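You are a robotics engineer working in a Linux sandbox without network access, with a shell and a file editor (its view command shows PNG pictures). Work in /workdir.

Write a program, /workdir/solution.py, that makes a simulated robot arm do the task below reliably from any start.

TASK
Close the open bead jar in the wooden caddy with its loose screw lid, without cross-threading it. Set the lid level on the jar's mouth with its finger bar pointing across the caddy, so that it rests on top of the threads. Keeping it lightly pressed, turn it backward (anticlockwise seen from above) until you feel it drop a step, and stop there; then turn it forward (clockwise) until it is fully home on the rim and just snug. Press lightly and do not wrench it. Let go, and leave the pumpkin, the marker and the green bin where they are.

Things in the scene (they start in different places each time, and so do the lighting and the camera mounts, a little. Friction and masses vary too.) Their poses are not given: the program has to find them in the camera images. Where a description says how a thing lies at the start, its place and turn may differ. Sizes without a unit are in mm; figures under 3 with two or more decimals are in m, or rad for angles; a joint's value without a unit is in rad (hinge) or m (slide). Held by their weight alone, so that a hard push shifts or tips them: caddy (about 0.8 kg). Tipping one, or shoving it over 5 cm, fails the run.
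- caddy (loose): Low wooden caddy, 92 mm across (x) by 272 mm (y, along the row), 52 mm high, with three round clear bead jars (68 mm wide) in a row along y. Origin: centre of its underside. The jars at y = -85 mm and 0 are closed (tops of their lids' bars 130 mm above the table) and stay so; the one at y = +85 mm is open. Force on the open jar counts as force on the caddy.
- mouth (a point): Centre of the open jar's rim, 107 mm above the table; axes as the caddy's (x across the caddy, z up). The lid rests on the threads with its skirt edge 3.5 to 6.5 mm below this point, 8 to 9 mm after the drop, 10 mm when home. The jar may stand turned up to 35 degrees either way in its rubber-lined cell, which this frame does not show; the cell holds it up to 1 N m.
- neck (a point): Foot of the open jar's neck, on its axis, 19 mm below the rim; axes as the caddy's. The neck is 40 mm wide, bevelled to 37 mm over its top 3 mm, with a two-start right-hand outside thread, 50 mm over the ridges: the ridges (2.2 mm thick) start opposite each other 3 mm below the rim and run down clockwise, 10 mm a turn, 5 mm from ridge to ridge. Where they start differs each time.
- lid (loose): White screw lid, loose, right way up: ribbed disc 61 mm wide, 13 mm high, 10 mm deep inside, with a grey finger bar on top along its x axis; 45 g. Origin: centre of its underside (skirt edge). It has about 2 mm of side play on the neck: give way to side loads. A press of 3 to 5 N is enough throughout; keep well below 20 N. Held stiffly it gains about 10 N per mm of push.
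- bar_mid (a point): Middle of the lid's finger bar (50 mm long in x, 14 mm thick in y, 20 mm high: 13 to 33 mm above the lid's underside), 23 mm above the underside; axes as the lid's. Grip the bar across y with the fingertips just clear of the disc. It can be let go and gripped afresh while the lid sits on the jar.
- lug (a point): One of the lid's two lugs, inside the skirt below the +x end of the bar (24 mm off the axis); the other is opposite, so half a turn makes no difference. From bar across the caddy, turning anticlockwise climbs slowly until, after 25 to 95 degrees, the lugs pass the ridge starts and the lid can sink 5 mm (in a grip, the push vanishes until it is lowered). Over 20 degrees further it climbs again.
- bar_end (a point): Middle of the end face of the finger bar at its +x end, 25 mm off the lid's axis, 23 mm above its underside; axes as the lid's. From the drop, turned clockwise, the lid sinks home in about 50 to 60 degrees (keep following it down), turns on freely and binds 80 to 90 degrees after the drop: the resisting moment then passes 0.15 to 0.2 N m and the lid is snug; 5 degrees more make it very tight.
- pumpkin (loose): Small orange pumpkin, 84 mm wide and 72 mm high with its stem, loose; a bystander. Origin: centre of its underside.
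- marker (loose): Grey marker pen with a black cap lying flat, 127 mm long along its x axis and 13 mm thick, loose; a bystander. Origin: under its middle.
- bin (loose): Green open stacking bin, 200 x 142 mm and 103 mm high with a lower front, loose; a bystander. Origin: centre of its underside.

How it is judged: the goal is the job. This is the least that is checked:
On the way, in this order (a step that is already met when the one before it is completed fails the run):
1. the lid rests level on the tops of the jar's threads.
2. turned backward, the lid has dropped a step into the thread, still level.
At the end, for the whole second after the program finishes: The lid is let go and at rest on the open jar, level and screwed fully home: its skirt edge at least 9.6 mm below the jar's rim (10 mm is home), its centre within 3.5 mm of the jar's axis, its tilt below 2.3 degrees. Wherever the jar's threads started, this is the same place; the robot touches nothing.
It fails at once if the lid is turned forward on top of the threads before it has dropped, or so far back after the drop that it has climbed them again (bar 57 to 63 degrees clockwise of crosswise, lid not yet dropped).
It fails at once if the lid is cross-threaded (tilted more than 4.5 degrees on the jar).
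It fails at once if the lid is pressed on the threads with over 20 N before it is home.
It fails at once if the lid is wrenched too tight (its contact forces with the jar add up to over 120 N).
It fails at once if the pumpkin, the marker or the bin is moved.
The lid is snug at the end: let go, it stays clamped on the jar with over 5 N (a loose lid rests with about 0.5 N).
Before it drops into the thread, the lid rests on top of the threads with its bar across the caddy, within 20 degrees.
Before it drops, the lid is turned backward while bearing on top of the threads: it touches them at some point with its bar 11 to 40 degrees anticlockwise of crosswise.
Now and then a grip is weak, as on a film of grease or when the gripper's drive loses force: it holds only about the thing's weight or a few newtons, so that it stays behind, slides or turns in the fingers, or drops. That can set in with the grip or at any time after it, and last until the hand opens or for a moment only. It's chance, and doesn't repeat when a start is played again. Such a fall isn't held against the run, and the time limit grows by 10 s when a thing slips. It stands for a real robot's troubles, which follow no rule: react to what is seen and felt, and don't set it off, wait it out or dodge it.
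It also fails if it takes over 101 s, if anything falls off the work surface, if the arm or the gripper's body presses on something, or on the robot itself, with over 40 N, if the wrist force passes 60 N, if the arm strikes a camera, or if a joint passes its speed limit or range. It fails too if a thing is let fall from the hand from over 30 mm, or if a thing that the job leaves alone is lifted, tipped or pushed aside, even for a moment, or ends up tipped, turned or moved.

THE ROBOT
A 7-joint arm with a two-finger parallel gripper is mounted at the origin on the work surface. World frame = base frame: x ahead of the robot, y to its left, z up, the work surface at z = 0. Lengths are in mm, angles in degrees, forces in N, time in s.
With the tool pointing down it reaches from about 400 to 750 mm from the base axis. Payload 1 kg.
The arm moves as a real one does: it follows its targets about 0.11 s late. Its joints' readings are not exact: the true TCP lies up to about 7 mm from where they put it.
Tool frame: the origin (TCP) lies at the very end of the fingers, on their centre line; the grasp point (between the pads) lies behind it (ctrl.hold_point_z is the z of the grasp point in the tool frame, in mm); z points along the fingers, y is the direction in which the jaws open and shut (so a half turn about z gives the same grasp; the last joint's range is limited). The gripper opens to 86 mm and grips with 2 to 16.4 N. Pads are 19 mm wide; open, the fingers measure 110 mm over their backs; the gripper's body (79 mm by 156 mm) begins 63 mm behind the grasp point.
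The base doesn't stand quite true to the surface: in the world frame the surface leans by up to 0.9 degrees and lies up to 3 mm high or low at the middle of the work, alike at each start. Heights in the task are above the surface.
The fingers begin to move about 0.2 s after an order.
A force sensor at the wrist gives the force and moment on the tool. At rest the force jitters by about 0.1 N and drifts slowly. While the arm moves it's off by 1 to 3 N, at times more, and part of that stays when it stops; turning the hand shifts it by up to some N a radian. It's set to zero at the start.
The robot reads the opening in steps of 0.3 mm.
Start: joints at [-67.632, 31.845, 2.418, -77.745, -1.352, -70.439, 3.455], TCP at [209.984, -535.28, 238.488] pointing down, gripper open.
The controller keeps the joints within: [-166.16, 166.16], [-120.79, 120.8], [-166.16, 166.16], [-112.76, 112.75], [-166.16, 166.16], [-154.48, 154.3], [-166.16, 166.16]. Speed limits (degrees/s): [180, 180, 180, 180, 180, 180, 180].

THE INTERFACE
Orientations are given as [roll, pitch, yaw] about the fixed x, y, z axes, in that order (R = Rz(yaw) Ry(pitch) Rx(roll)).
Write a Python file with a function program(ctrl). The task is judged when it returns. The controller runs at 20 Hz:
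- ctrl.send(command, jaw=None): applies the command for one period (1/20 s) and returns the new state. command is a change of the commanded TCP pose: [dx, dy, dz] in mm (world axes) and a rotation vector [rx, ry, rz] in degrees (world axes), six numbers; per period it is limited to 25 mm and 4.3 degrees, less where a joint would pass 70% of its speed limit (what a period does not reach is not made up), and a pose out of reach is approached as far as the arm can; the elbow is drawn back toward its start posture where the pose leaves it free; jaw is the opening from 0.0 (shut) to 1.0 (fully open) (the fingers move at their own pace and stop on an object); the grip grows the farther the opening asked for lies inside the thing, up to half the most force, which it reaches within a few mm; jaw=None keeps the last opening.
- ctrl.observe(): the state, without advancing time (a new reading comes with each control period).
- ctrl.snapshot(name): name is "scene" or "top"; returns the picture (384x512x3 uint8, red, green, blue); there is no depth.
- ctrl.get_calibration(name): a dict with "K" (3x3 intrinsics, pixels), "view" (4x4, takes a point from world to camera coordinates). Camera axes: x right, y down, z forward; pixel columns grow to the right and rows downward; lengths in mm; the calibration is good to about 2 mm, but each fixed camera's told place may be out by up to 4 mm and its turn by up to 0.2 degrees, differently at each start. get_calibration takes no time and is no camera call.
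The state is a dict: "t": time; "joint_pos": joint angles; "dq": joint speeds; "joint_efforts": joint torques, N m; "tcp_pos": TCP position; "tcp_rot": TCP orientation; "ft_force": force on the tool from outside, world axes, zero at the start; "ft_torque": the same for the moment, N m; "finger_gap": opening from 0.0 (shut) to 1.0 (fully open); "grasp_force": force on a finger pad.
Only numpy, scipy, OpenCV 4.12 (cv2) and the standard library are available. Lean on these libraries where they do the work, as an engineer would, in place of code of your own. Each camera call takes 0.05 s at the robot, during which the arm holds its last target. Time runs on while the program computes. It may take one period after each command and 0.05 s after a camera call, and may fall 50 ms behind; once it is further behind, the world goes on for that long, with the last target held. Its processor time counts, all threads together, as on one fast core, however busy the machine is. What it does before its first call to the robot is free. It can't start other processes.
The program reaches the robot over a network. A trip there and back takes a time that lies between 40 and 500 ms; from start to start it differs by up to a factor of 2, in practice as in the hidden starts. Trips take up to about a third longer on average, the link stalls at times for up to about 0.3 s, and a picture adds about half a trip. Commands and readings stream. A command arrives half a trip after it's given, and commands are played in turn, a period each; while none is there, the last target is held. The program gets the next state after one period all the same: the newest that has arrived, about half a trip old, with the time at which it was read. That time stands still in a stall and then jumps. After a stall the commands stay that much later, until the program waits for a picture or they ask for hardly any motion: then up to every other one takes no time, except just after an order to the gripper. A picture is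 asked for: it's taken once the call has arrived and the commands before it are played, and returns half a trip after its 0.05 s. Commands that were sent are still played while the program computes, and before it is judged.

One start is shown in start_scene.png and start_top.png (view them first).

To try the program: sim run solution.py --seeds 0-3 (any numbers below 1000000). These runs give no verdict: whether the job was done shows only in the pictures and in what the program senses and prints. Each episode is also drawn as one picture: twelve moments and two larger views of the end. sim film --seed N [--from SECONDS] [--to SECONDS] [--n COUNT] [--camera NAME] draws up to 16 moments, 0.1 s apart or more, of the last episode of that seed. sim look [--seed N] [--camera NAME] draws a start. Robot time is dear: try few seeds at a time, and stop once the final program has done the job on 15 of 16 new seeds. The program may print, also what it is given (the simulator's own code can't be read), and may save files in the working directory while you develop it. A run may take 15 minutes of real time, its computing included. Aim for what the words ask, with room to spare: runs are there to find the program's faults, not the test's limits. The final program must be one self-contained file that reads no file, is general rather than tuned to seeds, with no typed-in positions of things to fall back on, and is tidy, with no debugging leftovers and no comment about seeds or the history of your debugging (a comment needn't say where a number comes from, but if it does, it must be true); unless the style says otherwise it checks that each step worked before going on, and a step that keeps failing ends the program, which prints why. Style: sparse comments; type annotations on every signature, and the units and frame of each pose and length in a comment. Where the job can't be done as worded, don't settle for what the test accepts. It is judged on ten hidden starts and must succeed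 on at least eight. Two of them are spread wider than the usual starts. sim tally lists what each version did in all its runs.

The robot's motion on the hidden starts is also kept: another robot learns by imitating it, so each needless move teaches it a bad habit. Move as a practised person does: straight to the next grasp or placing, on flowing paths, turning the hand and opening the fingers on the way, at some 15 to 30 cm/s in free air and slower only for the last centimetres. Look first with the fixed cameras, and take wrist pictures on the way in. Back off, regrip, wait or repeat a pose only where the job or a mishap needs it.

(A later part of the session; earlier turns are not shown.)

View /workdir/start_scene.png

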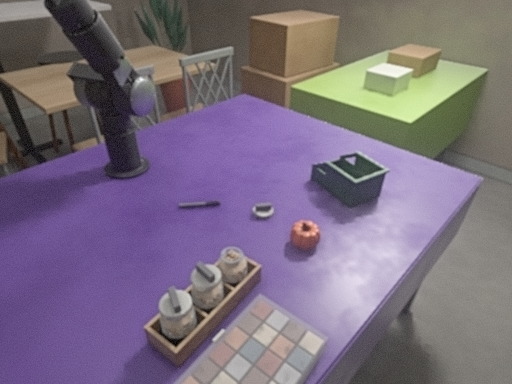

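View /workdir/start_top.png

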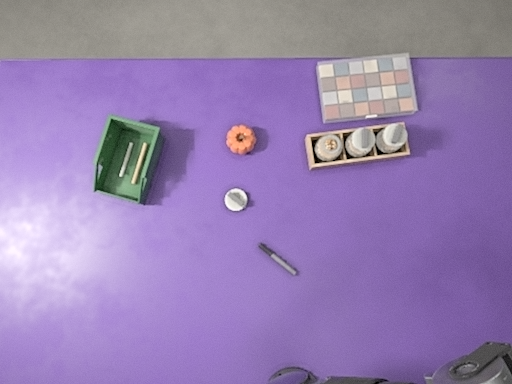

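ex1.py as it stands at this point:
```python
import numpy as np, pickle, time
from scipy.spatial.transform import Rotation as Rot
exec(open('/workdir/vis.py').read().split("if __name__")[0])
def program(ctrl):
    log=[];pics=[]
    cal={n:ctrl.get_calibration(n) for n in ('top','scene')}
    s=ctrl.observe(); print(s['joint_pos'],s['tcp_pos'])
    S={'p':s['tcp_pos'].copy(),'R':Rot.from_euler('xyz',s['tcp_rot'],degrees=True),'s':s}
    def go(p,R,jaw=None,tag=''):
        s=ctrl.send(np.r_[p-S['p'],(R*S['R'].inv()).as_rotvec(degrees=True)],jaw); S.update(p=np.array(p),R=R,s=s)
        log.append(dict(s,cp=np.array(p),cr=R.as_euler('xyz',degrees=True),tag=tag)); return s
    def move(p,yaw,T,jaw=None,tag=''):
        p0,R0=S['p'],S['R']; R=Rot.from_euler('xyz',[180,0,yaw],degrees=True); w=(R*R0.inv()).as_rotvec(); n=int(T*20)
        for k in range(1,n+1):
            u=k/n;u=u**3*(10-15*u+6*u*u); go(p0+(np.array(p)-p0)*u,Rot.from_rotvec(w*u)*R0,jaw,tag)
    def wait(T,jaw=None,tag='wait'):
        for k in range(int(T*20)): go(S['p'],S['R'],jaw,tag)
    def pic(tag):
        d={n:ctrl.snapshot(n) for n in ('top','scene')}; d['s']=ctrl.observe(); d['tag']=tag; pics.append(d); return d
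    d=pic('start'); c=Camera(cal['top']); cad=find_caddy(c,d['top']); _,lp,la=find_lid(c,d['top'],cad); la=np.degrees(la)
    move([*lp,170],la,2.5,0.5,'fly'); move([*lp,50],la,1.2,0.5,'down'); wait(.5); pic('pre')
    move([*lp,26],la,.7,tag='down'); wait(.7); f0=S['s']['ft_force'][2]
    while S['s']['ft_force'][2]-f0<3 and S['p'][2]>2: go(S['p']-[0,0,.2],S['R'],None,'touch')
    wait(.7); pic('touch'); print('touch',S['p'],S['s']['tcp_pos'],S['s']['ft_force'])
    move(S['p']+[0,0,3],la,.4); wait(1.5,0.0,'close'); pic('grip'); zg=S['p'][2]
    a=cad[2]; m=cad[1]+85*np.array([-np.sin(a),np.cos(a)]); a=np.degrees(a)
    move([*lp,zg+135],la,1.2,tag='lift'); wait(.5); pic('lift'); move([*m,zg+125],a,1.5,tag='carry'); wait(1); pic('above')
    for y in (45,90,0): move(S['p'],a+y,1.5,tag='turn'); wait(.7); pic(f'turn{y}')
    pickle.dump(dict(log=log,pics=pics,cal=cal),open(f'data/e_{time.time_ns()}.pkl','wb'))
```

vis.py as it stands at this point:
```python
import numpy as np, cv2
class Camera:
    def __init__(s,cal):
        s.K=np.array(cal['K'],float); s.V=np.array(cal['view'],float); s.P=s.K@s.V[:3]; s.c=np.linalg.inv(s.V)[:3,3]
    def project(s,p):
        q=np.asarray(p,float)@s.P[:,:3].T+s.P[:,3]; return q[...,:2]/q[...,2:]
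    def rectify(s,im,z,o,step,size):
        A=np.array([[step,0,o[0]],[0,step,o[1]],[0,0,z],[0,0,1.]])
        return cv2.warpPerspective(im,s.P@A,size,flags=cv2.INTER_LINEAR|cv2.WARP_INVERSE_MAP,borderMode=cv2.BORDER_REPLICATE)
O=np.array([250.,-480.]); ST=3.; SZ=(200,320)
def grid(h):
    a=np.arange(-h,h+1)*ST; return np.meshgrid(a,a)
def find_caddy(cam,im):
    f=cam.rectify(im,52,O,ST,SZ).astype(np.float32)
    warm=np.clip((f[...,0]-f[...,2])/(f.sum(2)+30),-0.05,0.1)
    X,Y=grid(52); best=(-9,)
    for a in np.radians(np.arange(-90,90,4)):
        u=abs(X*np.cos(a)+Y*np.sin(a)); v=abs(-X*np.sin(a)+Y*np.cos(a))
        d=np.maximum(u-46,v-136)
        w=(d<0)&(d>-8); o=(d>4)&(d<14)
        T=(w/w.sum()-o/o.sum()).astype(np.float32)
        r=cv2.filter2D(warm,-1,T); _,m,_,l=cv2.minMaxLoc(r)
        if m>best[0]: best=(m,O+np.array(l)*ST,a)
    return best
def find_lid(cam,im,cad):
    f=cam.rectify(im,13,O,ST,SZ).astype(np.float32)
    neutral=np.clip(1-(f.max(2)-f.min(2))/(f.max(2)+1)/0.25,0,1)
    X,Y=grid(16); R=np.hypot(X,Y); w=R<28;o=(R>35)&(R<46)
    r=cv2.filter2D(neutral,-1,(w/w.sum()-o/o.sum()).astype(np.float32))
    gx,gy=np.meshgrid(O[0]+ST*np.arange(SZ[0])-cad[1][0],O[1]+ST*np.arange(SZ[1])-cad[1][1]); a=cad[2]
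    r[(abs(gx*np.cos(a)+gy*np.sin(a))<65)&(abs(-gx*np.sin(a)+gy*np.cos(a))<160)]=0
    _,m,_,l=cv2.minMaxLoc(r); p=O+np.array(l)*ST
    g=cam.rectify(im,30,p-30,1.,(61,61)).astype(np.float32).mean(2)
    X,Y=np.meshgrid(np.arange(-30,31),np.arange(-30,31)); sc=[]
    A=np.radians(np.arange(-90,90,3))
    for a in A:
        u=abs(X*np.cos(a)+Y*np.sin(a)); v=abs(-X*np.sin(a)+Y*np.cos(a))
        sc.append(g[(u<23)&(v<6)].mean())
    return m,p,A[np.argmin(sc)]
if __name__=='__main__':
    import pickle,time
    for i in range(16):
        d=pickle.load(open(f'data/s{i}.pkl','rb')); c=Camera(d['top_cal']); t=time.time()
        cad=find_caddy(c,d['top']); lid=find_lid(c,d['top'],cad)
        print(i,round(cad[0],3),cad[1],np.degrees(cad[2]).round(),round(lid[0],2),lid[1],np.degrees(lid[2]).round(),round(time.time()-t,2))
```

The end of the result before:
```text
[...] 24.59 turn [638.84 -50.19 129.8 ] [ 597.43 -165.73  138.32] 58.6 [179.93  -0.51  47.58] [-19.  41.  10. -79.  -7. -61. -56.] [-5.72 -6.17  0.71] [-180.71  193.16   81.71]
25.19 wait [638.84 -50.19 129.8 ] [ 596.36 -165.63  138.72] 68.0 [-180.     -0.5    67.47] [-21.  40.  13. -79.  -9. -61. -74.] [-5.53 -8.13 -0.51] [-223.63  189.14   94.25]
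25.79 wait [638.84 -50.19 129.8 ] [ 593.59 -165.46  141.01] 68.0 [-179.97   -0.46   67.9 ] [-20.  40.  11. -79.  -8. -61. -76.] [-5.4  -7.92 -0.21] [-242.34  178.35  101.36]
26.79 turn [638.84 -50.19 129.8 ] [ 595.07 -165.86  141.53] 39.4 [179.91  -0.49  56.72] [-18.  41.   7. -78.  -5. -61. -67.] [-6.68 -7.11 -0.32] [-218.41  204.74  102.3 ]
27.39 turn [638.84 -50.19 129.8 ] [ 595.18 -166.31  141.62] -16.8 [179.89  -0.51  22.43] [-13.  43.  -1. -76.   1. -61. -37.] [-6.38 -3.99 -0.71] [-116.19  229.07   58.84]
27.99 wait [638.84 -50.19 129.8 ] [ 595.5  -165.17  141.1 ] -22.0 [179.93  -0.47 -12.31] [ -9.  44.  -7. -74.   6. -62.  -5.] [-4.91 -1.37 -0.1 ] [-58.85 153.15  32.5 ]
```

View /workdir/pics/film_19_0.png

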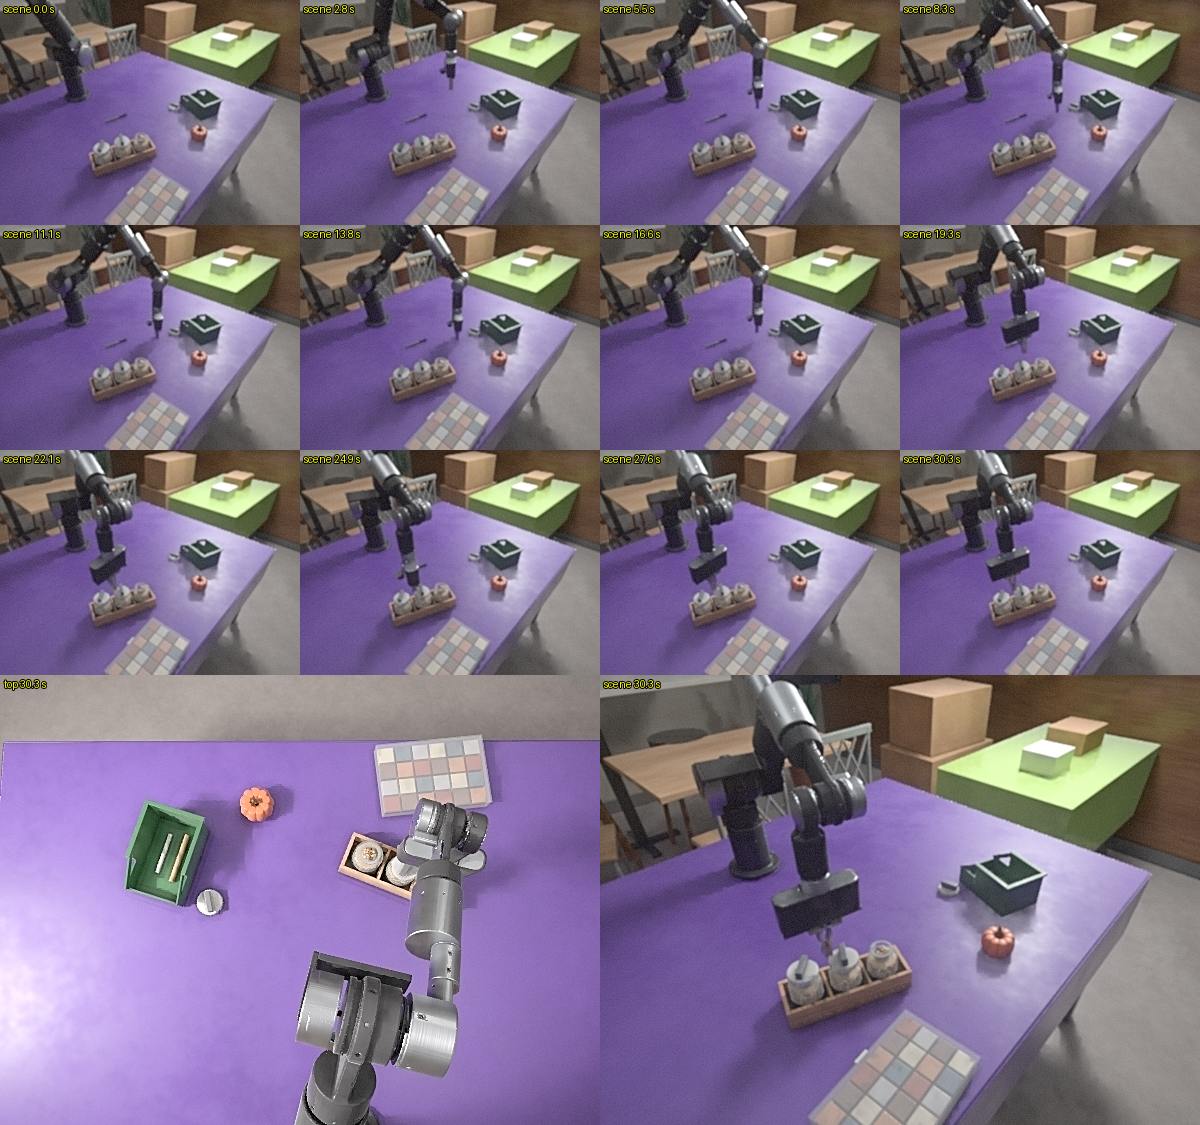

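```bash
cd /workdir; cat > plot.py <<'E'
import numpy as np, cv2
def plot(path,t,series,W=1500,H=130,marks=()):
    t=np.asarray(t); im=np.full((H*len(series)+20,W,3),255,np.uint8); X=lambda x:(70+(np.asarray(x)-t[0])/(t[-1]-t[0])*(W-80))
    for s in range(int(t[0])+1,int(t[-1])+1):
        cv2.line(im,(int(X(s)),0),(int(X(s)),im.shape[0]-20),(230,230,230)); cv2.putText(im,str(s),(int(X(s))-5,im.shape[0]-5),0,.4,(0,0,0))
    for k,(n,y) in enumerate(series):
        y=np.asarray(y,float).reshape(len(t),-1); lo,hi=np.nanmin(y),np.nanmax(y); hi=max(hi,lo+1e-6); Y=lambda v:k*H+H-8-(v-lo)/(hi-lo)*(H-16)
        cv2.line(im,(0,k*H),(W,k*H),(120,120,120))
        if lo<0<hi: cv2.line(im,(70,int(Y(0))),(W,int(Y(0))),(200,200,200))
        for j in range(y.shape[1]): cv2.polylines(im,[(np.c_[X(t),Y(y[:,j])]*16).astype(np.int32)],False,[(0,0,220),(0,150,0),(220,0,0),(0,0,0)][j%4],1,cv2.LINE_AA,4)
        for s,v in ((f'{hi:.2f}',14),(n,H//2),(f'{lo:.2f}',H-6)): cv2.putText(im,s,(2,k*H+v),0,.42,(0,0,0))
    for i,(s,n) in enumerate(marks): cv2.line(im,(int(X(s)),0),(int(X(s)),im.shape[0]-20),(200,100,200)); cv2.putText(im,n,(int(X(s))+2,12+12*(i%3)),0,.4,(150,0,150))
    cv2.imwrite(path,im)
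E
python3 - <<'E'
import pickle,glob,numpy as np
from plot import plot
np.set_printoptions(precision=2,suppress=True,linewidth=220)
d=pickle.load(open(sorted(glob.glob('data/e_*'))[0],'rb'))
L=[l for l in d['log'] if l['t']>19.6]; g=lambda k:np.array([l[k] for l in L])
plot('pics/p.png',g('t'),[('pos',g('tcp_pos')-g('tcp_pos')[40]),('yaw',np.c_[g('tcp_rot')[:,2],g('cr')[:,2]]),('tilt',np.c_[g('tcp_rot')[:,0]%360-180,g('tcp_rot')[:,1]])]+[(f'q{j+1}',g('joint_pos')[:,j]) for j in range(6)]+[('F',g('ft_force')),('M',g('ft_torque'))],H=120)
from scipy.spatial.transform import Rotation as R
from scipy.optimize import least_squares
L=[l for f in glob.glob('data/e_*') for l in pickle.load(open(f,'rb'))['log']][::5]
Q=np.radians(g('joint_pos')); P=g('tcp_pos'); Rm=R.from_euler('xyz',g('tcp_rot'),degrees=True)
import itertools
best=[]
for sg in itertools.product((1,-1),repeat=7):
    r=R.identity(len(Q))
    for j,a in enumerate('zyzyzyz'): r=r*R.from_euler(a,sg[j]*Q[:,j])
    e=r.inv()*Rm; m=e.mean(); best.append((np.degrees((m.inv()*e).magnitude().mean()),sg,m.as_euler('xyz',degrees=True)))
best.sort(key=lambda x:x[0]); print(best[:2])
sg=best[0][1]; r=R.identity(len(Q)); A=[r.as_matrix()]
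for j,a in enumerate('zyzyzyz'): r=r*R.from_euler(a,sg[j]*Q[:,j]); A.append(r.as_matrix())
A=np.concatenate(A,2).reshape(-1,24); x=np.linalg.lstsq(A,P.ravel(),rcond=1e-6)[0]; print(x.reshape(8,3),np.abs(A@x-P.ravel()).max())
E
```

View /workdir/pics/p.png

```text
[(np.float64(2.708749744326291e-14), (1, 1, 1, -1, 1, -1, 1), array([ -0.,   0., 180.])), (np.float64(0.26940923037990966), (1, -1, 1, 1, 1, 1, 1), array([ -0.19,   0.96, 180.  ]))]
[[  0.    -0.   141.1 ]
 [ -0.    47.14 141.11]
 [  0.    47.14 226.57]
 [ -0.   -36.26 226.56]
 [ -0.   -36.26 175.93]
 [  0.   -22.95 175.93]
 [ -0.   -22.95 154.61]
 [  0.     0.   154.61]] 7.958078640513122e-13
```

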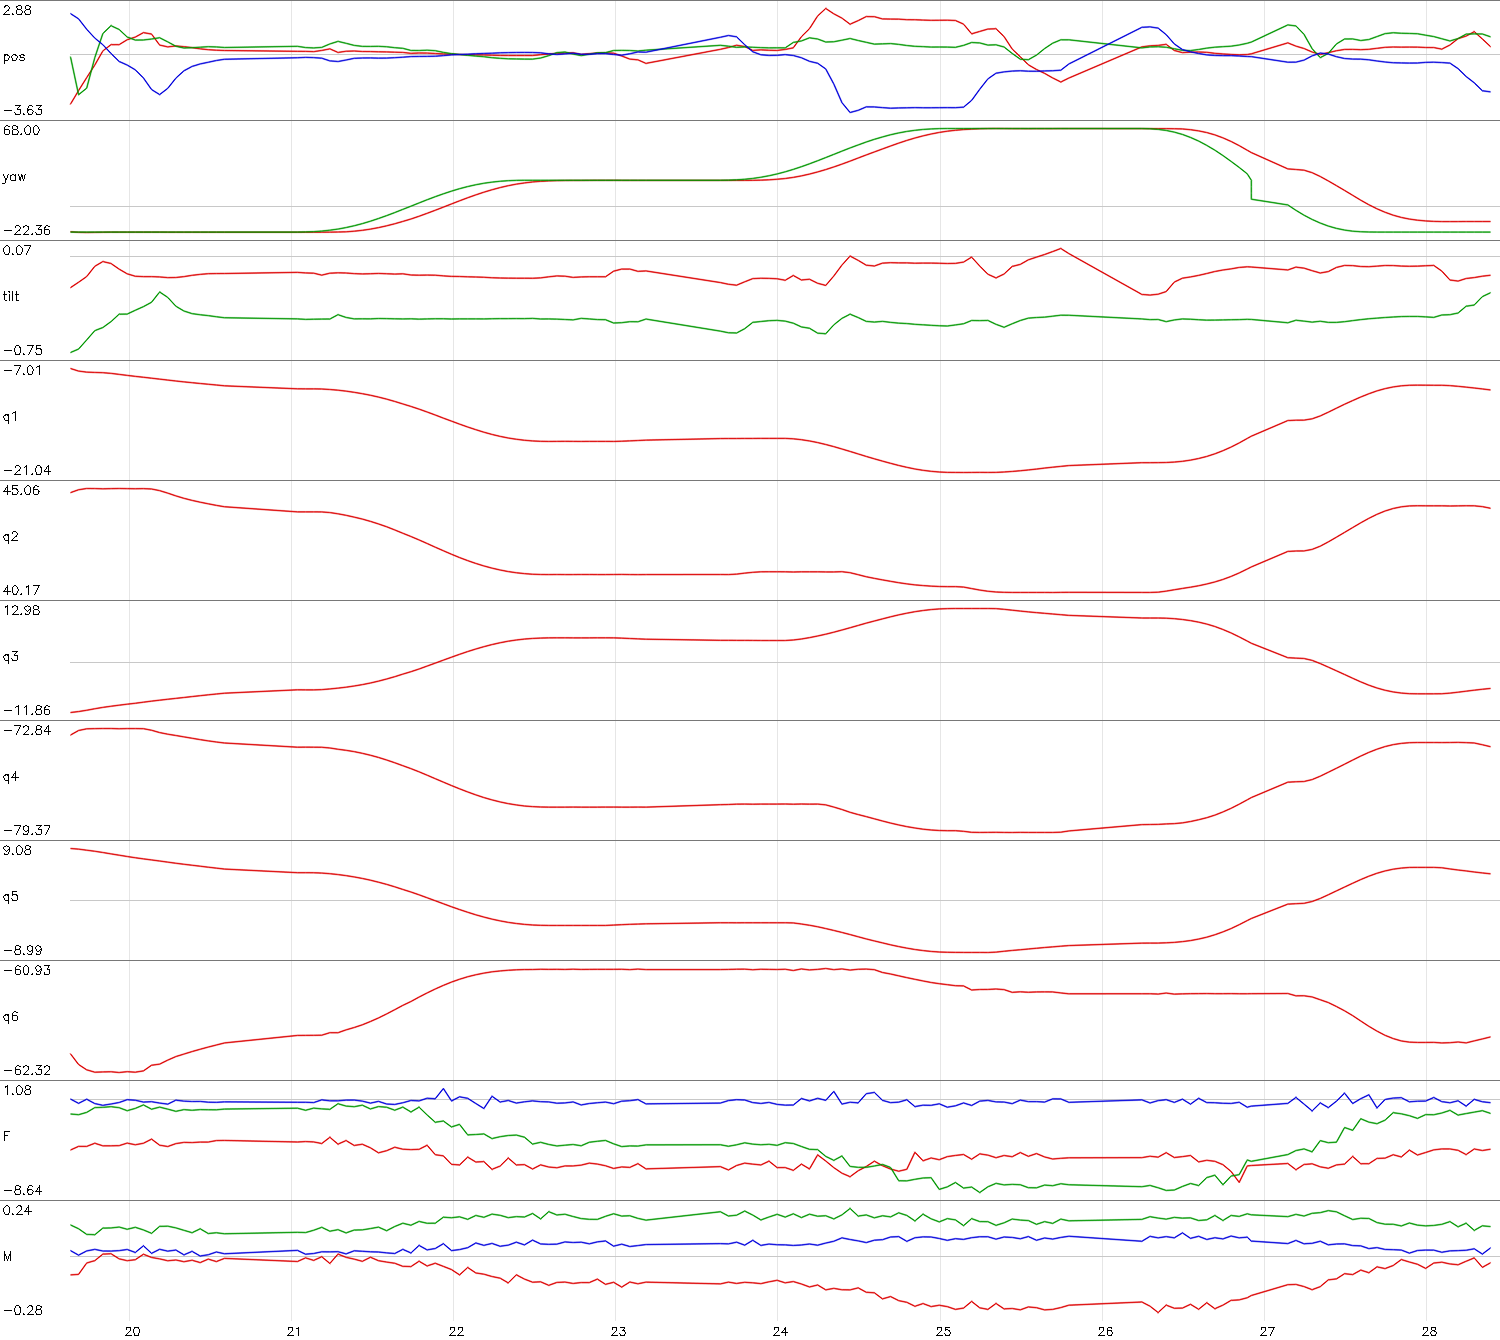

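```bash
cd /workdir; cat > kin.py <<'E'
import numpy as np
from scipy.spatial.transform import Rotation as R
OFF=np.array([[0,0,282.21],[0,94.28,0],[0,0,453.13],[0,-72.52,0],[0,0,351.86],[0,-45.9,0],[0,0,309.22],[0,0,0]])
AX=np.array([[0,0,1],[0,1,0],[0,0,1],[0,-1,0],[0,0,1],[0,-1,0],[0,0,1.]])
def fk(q):
    p=OFF[0].copy(); r=np.eye(3); ps=[];ax=[]
    for j in range(7):
        ps.append(p.copy()); ax.append(r@AX[j]); r=r@R.from_rotvec(AX[j]*q[j]).as_matrix(); p=p+r@OFF[j+1]
    ax=np.array(ax); J=np.vstack([np.cross(ax,p-np.array(ps)).T/1000,ax.T])
    return p,r@np.diag([-1,-1,1]),J
Q0=np.radians([-67.632, 31.845, 2.418, -77.745, -1.352, -70.439, 3.455])
def step(q,p,Rt,g):
    _,_,J=fk(q); q=q+g*(np.eye(7)-np.linalg.pinv(J)@J)@(Q0-q)
    for i in range(3):
        a,r,J=fk(q); q=q+np.linalg.pinv(J)@np.r_[(p-a)/1000,R.from_matrix(Rt@r.T).as_rotvec()]
    return q
E
python3 - <<'E'
import pickle,glob,numpy as np
from plot import plot
from kin import *
np.set_printoptions(precision=2,suppress=True,linewidth=220)
print(fk(Q0)[0],R.from_matrix(fk(Q0)[1]).as_euler('xyz',degrees=True))
d=pickle.load(open(sorted(glob.glob('data/e_*'))[0],'rb'))
A=d['log']; i0=next(i for i,l in enumerate(A) if l['t']>11); 
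L=[l for l in A[i0:] if l['t']<26.6]; g=lambda k:np.array([l[k] for l in L])
print(fk(np.radians(L[0]['joint_pos']))[0],L[0]['tcp_pos'])
dp=L[0]['tcp_pos']-A[i0-5]['cp']; dR=R.from_euler('xyz',L[0]['tcp_rot'],degrees=True); dR=R.from_euler('xyz',L[0]['cr'],degrees=True).inv()*dR
for gain in (0.005,0.01,0.02):
    q=np.radians(L[0]['joint_pos']); Q=[]
    for l in L: q=step(q,l['cp']+dp,(R.from_euler('xyz',l['cr'],degrees=True)*dR).as_matrix(),gain); Q.append(np.degrees(q))
    Q=np.array(Q); print(gain,np.abs(Q[:-5]-g('joint_pos')[5:]).mean(0))
    if gain==0.01:
        plot('pics/p.png',np.arange(len(L)-5)*.05,[('pos',g('tcp_pos')[5:]-g('cp')[:-5]-dp)]+sum([[(f'q{j+1}',np.c_[g('joint_pos')[5:,j],Q[:-5,j]]),('err',g('joint_pos')[5:,j]-Q[:-5,j]),('tau',g('joint_efforts')[5:,j])] for j in (1,3,5)],[]),H=130)
for l in A:
    if 23.6<l['t']<25.6: print(round(l['t'],2),l['joint_pos'][[1,3,5]],l['dq'][[1,3,5]],l['joint_efforts'][[1,3,5]],l['tcp_pos'])
E
```

View /workdir/pics/p.png

```text
[ 209.99 -535.28  238.49] [-180.      0.    -68.58]
[500.43 208.31  20.4 ] [500.43 208.31  20.4 ]
0.005 [5.48 1.71 9.05 2.95 7.17 0.62 5.98]
0.01 [ 9.57  2.6  15.43  4.95 11.98  0.81 10.  ]
0.02 [13.29  3.2  21.02  6.72 16.33  0.82 13.78]
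23.64 [ 41.01 -77.63 -60.94] [-0.08  0.2  -0.03] [-22.05  11.89  -0.07] [ 595.39 -165.8   142.67]
23.69 [ 41.01 -77.62 -60.94] [ 0.02  0.37 -0.03] [-22.07  11.82  -0.12] [ 595.5  -165.86  142.78]
23.74 [ 41.03 -77.59 -60.94] [0.8  0.34 0.32] [-22.63  11.66  -0.16] [ 595.64 -165.93  142.7 ]
23.79 [ 41.08 -77.59 -60.94] [ 0.95 -0.18 -0.2 ] [-23.36  11.74  -0.2 ] [ 595.56 -165.91  142.21]
23.84 [ 41.12 -77.6  -60.95] [ 0.66 -0.03  0.09] [-23.87  11.91  -0.24] [ 595.32 -165.93  141.77]
23.89 [ 41.14 -77.59 -60.94] [0.23 0.12 0.12] [-23.86  11.86  -0.3 ] [ 595.35 -165.95  141.58]
23.94 [ 41.14 -77.59 -60.94] [-0.04 -0.15 -0.11] [-23.78  11.59  -0.35] [ 595.33 -165.96  141.54]
23.99 [ 41.14 -77.59 -60.94] [-0.01  0.11  0.2 ] [-24.95  11.03  -0.37] [ 595.32 -165.96  141.55]
24.04 [ 41.14 -77.59 -60.94] [-0.04 -0.06 -0.05] [-26.79  10.16  -0.4 ] [ 595.38 -165.96  141.59]
24.09 [ 41.13 -77.59 -60.96] [-0.1  -0.03 -0.1 ] [-29.08   9.06  -0.43] [ 595.48 -165.62  141.53]
24.14 [ 41.14 -77.58 -60.94] [0.16 0.04 0.34] [-31.78   7.8   -0.4 ] [ 596.18 -165.53  141.39]
24.19 [ 41.14 -77.59 -60.95] [-0.09 -0.28 -0.3 ] [-34.85   6.29  -0.38] [ 596.68 -165.34  141.17]
24.24 [ 41.14 -77.59 -60.94] [0.04 0.18 0.61] [-38.22   5.12  -0.4 ] [ 597.48 -165.41  141.05]
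24.29 [ 41.13 -77.64 -60.93] [-0.22 -2.2  -0.75] [-41.8    4.98  -0.4 ] [ 597.94 -165.6   140.69]
24.34 [ 41.13 -77.78 -60.94] [ 0.31 -2.9   0.14] [-45.48   5.34  -0.44] [ 597.61 -165.58  139.75]
24.39 [ 41.15 -77.93 -60.94] [-0.16 -3.49  0.06] [-46.57   5.5   -0.49] [ 597.34 -165.48  138.59]
24.44 [ 41.1  -78.11 -60.95] [-1.65 -3.27 -0.08] [-46.6    5.78  -0.57] [ 596.96 -165.38  137.97]
24.49 [ 41.   -78.25 -60.94] [-1.98 -2.41  0.25] [-45.42   5.51  -0.66] [ 597.18 -165.5   138.1 ]
24.54 [ 40.91 -78.38 -60.94] [-1.68 -2.67 -0.07] [-44.63   5.35  -0.77] [ 597.44 -165.62  138.32]
24.59 [ 40.83 -78.51 -60.95] [-1.44 -2.72 -0.71] [-44.84   5.4   -0.72] [ 597.43 -165.73  138.32]
24.64 [ 40.76 -78.65 -60.98] [-1.4  -2.79 -0.59] [-44.96   5.46  -0.69] [ 597.29 -165.71  138.27]
24.69 [ 40.69 -78.78 -61.  ] [-1.33 -2.5  -0.26] [-44.89   5.48  -0.71] [ 597.28 -165.7   138.24]
24.74 [ 40.63 -78.9  -61.03] [-1.22 -2.27 -0.53] [-44.79   5.47  -0.7 ] [ 597.28 -165.75  138.25]
24.79 [ 40.57 -79.   -61.05] [-1.06 -1.95 -0.55] [-44.71   5.48  -0.71] [ 597.24 -165.81  138.26]
24.84 [ 40.53 -79.09 -61.07] [-0.81 -1.61 -0.51] [-44.67   5.49  -0.71] [ 597.24 -165.87  138.27]
24.89 [ 40.49 -79.16 -61.1 ] [-0.58 -1.23 -0.39] [-44.66   5.49  -0.7 ] [ 597.22 -165.88  138.26]
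24.94 [ 40.46 -79.22 -61.12] [-0.39 -0.83 -0.37] [-44.62   5.5   -0.71] [ 597.2  -165.91  138.27]
24.99 [ 40.45 -79.25 -61.13] [-0.25 -0.43 -0.3 ] [-44.61   5.5   -0.72] [ 597.21 -165.91  138.27]
25.04 [ 40.44 -79.26 -61.15] [-0.06 -0.06 -0.26] [-44.6    5.52  -0.7 ] [ 597.21 -165.91  138.27]
25.09 [ 40.44 -79.26 -61.16] [ 0.   -0.02 -0.45] [-46.9    4.85  -0.7 ] [ 597.19 -165.93  138.27]
25.14 [ 40.42 -79.3  -61.16] [-1.04 -1.4  -0.84] [-45.94   5.41  -0.79] [ 596.97 -165.81  138.3 ]
25.19 [ 40.35 -79.36 -61.22] [-1.53 -0.75 -0.54] [-45.13   5.75  -0.64] [ 596.36 -165.63  138.72]
25.24 [ 40.28 -79.37 -61.21] [-1.27  0.18  0.28] [-44.44   5.55  -0.7 ] [ 596.51 -165.66  139.42]
25.29 [ 40.22 -79.36 -61.21] [-0.94 -0.09 -0.14] [-44.13   5.69  -0.75] [ 596.66 -165.79  140.07]
25.34 [ 40.19 -79.36 -61.2 ] [-0.36  0.23  0.51] [-44.12   6.01  -0.79] [ 596.67 -165.77  140.42]
25.39 [ 40.18 -79.37 -61.21] [-0.29 -0.37 -0.52] [-44.38   6.46  -0.82] [ 596.18 -165.91  140.51]
25.44 [ 40.17 -79.37 -61.25] [-0.03  0.    0.14] [-44.42   7.07  -0.66] [ 595.4  -166.31  140.56]
25.49 [ 40.17 -79.37 -61.24] [-0.01  0.06  0.04] [-44.07   7.79  -0.7 ] [ 594.93 -166.67  140.58]
25.54 [ 40.17 -79.37 -61.25] [-0.   -0.16  0.01] [-43.41   8.64  -0.72] [ 594.42 -166.7   140.55]
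25.59 [ 40.17 -79.37 -61.24] [0.04 0.06 0.18] [-42.54   9.63  -0.74] [ 594.12 -166.42  140.55]
```

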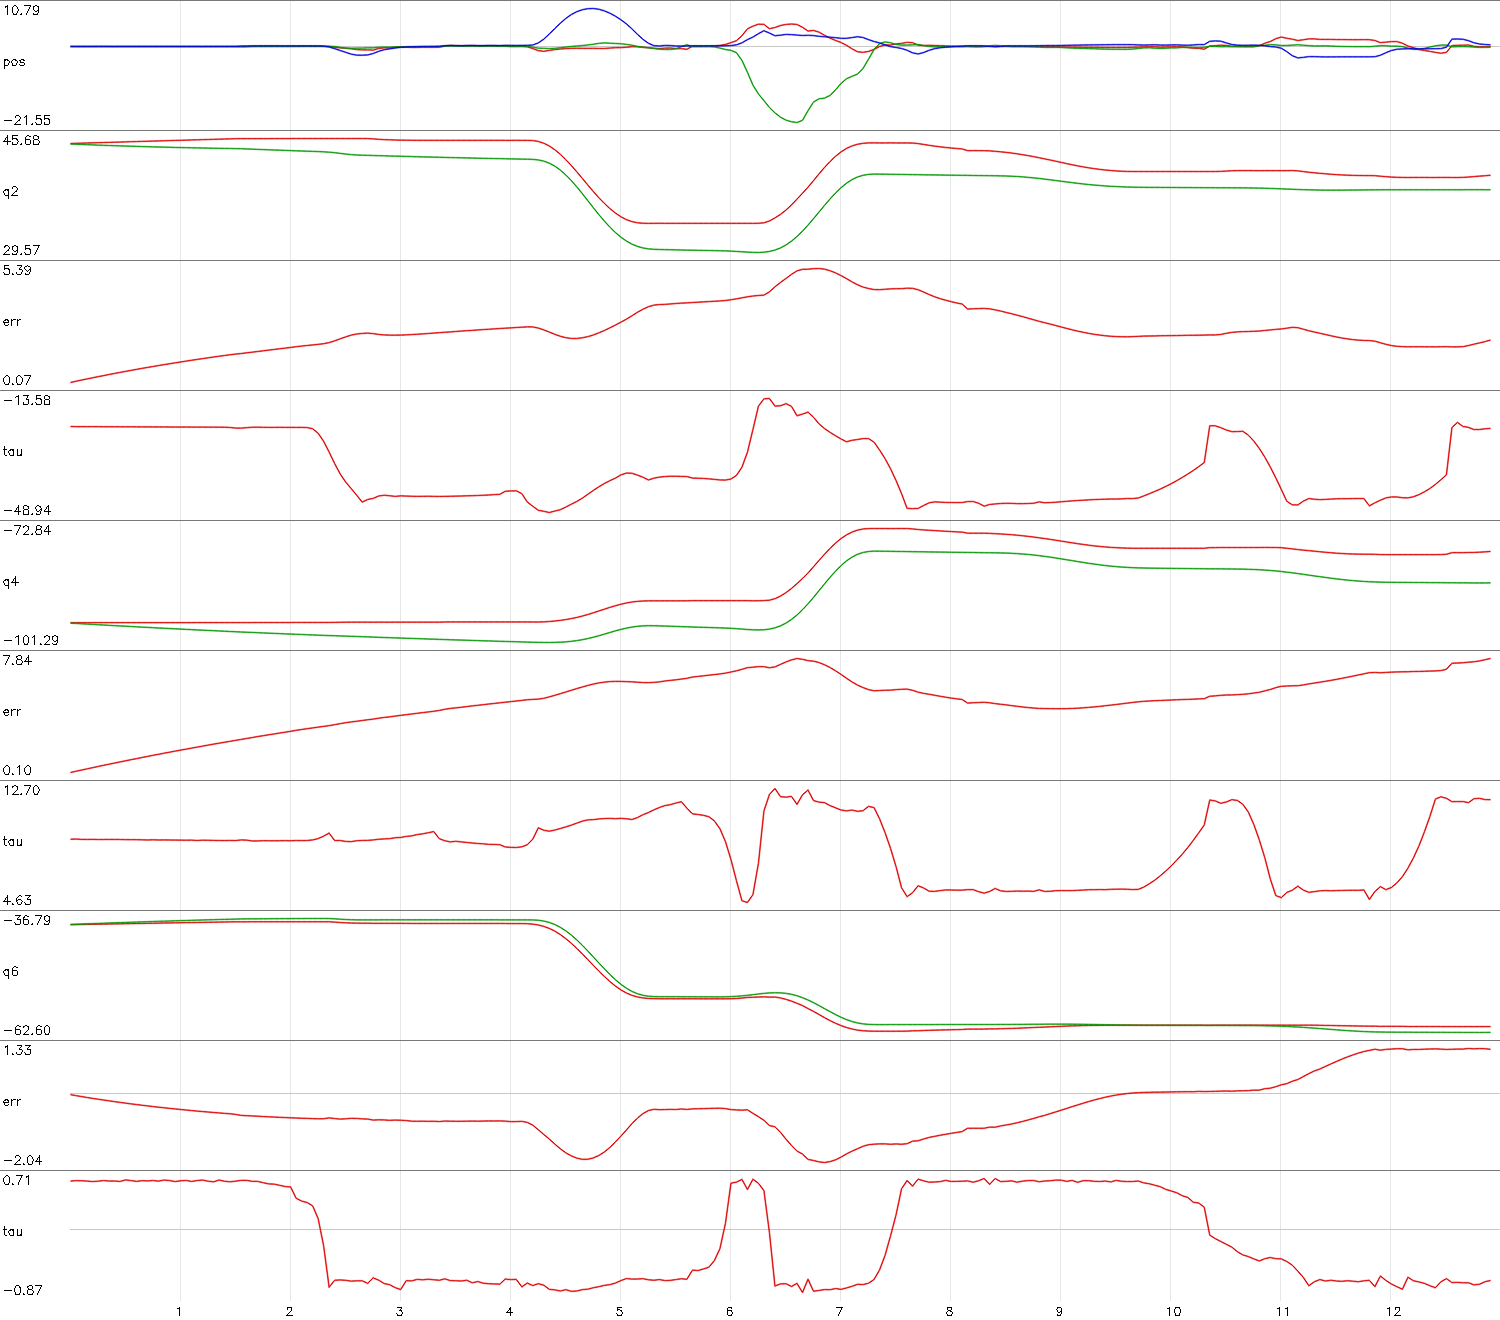

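```bash
cd /workdir; cat > showp.py <<'E'
import pickle,glob,sys,numpy as np,cv2
from vis import Camera
rows=[]
for f in sorted(glob.glob('data/e_*'))[-int(sys.argv[1]):]:
    d=pickle.load(open(f,'rb'))
    for n,w in (('scene',64),('top',100)):
        c=Camera(d['cal'][n]); r=[]
        for p in d['pics'][1:7]:
            u=c.project(p['s']['tcp_pos']); im=cv2.resize(cv2.getRectSubPix(p[n],(w,w),(float(u[0]),float(u[1]-6))),(320,320),interpolation=cv2.INTER_CUBIC)
            cv2.circle(im,(160,int(160+6*320/w)),2,(255,0,0),-1); cv2.putText(im,p['tag'],(2,12),0,.5,(255,255,0)); r.append(im)
        rows.append(np.hstack(r))
cv2.imwrite('pics/z.png',np.vstack(rows)[...,::-1])
E
cat > ex2.py <<'E'
import numpy as np, pickle, time
from scipy.spatial.transform import Rotation as Rot
exec(open('/workdir/vis.py').read().split("if __name__")[0])
def program(ctrl):
    log=[];pics=[]
    cal={n:ctrl.get_calibration(n) for n in ('top','scene')}
    s=ctrl.observe()
    S={'p':np.array([209.984,-535.28,238.488]),'y':-68.58,'s':s,'j':1.}
    def go(p,y,jaw=None,tag=''):
        if jaw is not None: S['j']=jaw
        s=ctrl.send(np.r_[p-S['p'],0,0,y-S['y']],jaw); S.update(p=np.array(p),y=y,s=s)
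        log.append(dict(s,cp=np.array(p),cy=y,tag=tag,jaw=S['j'])); return s
    def move(p,yaw,T,jaw=None,tag=''):
        pol=lambda p,y:np.array([np.hypot(*p[:2]),np.arctan2(p[1],p[0]),p[2],y])
        a,b=pol(S['p'],S['y']),pol(p,yaw); n=int(T*20)
        for k in range(1,n+1):
            u=k/n;u=u*u*(3-2*u); c=a+(b-a)*u; go(np.array([c[0]*np.cos(c[1]),c[0]*np.sin(c[1]),c[2]]),c[3],jaw,tag)
    def wait(T,jaw=None,tag='wait'):
        for k in range(int(T*20)): go(S['p'],S['y'],jaw,tag)
    def pic(tag):
        d={n:ctrl.snapshot(n) for n in ('top','scene')}; d['s']=ctrl.observe(); d['tag']=tag; pics.append(d); return d
    d=pic('start'); c=Camera(cal['top']); cad=find_caddy(c,d['top']); _,lp,la=find_lid(c,d['top'],cad); la=np.degrees(la)
    move([*lp,170],la,3.5,0.45,'fly'); move([*lp,50],la,1.0,None,'down'); wait(.3); pic('pre')
    move([*lp,26],la,.6,tag='down'); wait(.3); f0=S['s']['ft_force'][2]
    while S['s']['ft_force'][2]-f0<2 and S['p'][2]>2: go(S['p']-[0,0,.2],S['y'],None,'touch')
    print('touch',S['p'],S['s']['tcp_pos'],S['s']['ft_force']); z=S['s']['tcp_pos'][2]
    move([*lp,z+10],la,.4); wait(.8,16/86,'close')
    for g in (14,13.5,13,12.5,12,11,10,8,0,13): wait(.4,g/86,'close')
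    pic('grip'); zg=S['p'][2]
    for g in (13,11,0):
        wait(.4,g/86)
        for k in range(25):
            if S['s']['ft_force'][2]-f0<18: go(S['p']-[0,0,.1],S['y'],None,'slip')
        wait(.4)
    zg=S['p'][2]
    a=cad[2]; m=cad[1]+85*np.array([-np.sin(a),np.cos(a)]); a=np.degrees(a)
    move([*lp,zg+135],la,1.0,tag='lift'); wait(.3); pic('lift'); move([*m,zg+120],a,1.8,tag='carry'); wait(.5); pic('above')
    for y in (90,0):
        move(S['p'],a+y,4.5,tag='turn'); wait(.7); pic(f'turn{y}')
    pickle.dump(dict(log=log,pics=pics,cal=cal),open(f'data/e_{time.time_ns()}.pkl','wb'))
E
sim run ex2.py --seeds 2-3; python3 showp.py 2
cat > pl.py <<'E'
import pickle,glob,sys,numpy as np
from plot import plot
d=pickle.load(open(sorted(glob.glob('data/e_*'))[-int(sys.argv[1])],'rb'))
L=[l for l in d['log'] if float(sys.argv[2])<l['t']<float(sys.argv[3])]; g=lambda k:np.array([l[k] for l in L])
M=[(l['t'],l['tag']) for a,l in zip(L,L[1:]) if a['tag']!=l['tag']]
plot(sys.argv[4],g('t'),[('z',np.clip(np.c_[g('tcp_pos')[:,2],g('cp')[:,2]],0,float(sys.argv[5]))),('err',np.clip(g('tcp_pos')-g('cp'),-4,4)),('yaw',np.c_[g('tcp_rot')[:,2],g('cy')]),('Fz',g('ft_force')[:,2]),('Fxy',g('ft_force')[:,:2]),('M',g('ft_torque')),('gap',np.clip(np.c_[g('finger_gap'),g('jaw')]*86,8,18)),('grip',g('grasp_force')),('tau2',g('joint_efforts')[:,1]),('tau4',g('joint_efforts')[:,3])],H=130,marks=M)
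E
python3 pl.py 1 5 40 pics/p.png 35
```

View /workdir/pics/z.png

View /workdir/pics/p.png

```text
seed 2: ran (38.98 s, 0.17 s of it while the program computed)
  peaks (forces smoothed over 0.04 s; joint_speed as a share of its limit): {'wrist_N': 18.01, 'joint_speed': 0.19}
  printed:
    touch [541.  201.   14.8] [541.01483183 201.02244469  16.19406648] [-0.99578521  1.11421523  2.61372901]
seed 3: ran (38.47 s, 0.17 s of it while the program computed)
  peaks (forces smoothed over 0.04 s; joint_speed as a share of its limit): {'wrist_N': 17.75, 'joint_speed': 0.19}
  printed:
    touch [499.  252.   14.2] [499.10478008 252.06841003  15.63689625] [-2.51385677 -0.79904585  2.14619346]
seed 2 drawn, picture: /workdir/pics/film_21_2.png
seed 3 drawn, picture: /workdir/pics/film_21_3.png
2 run
```

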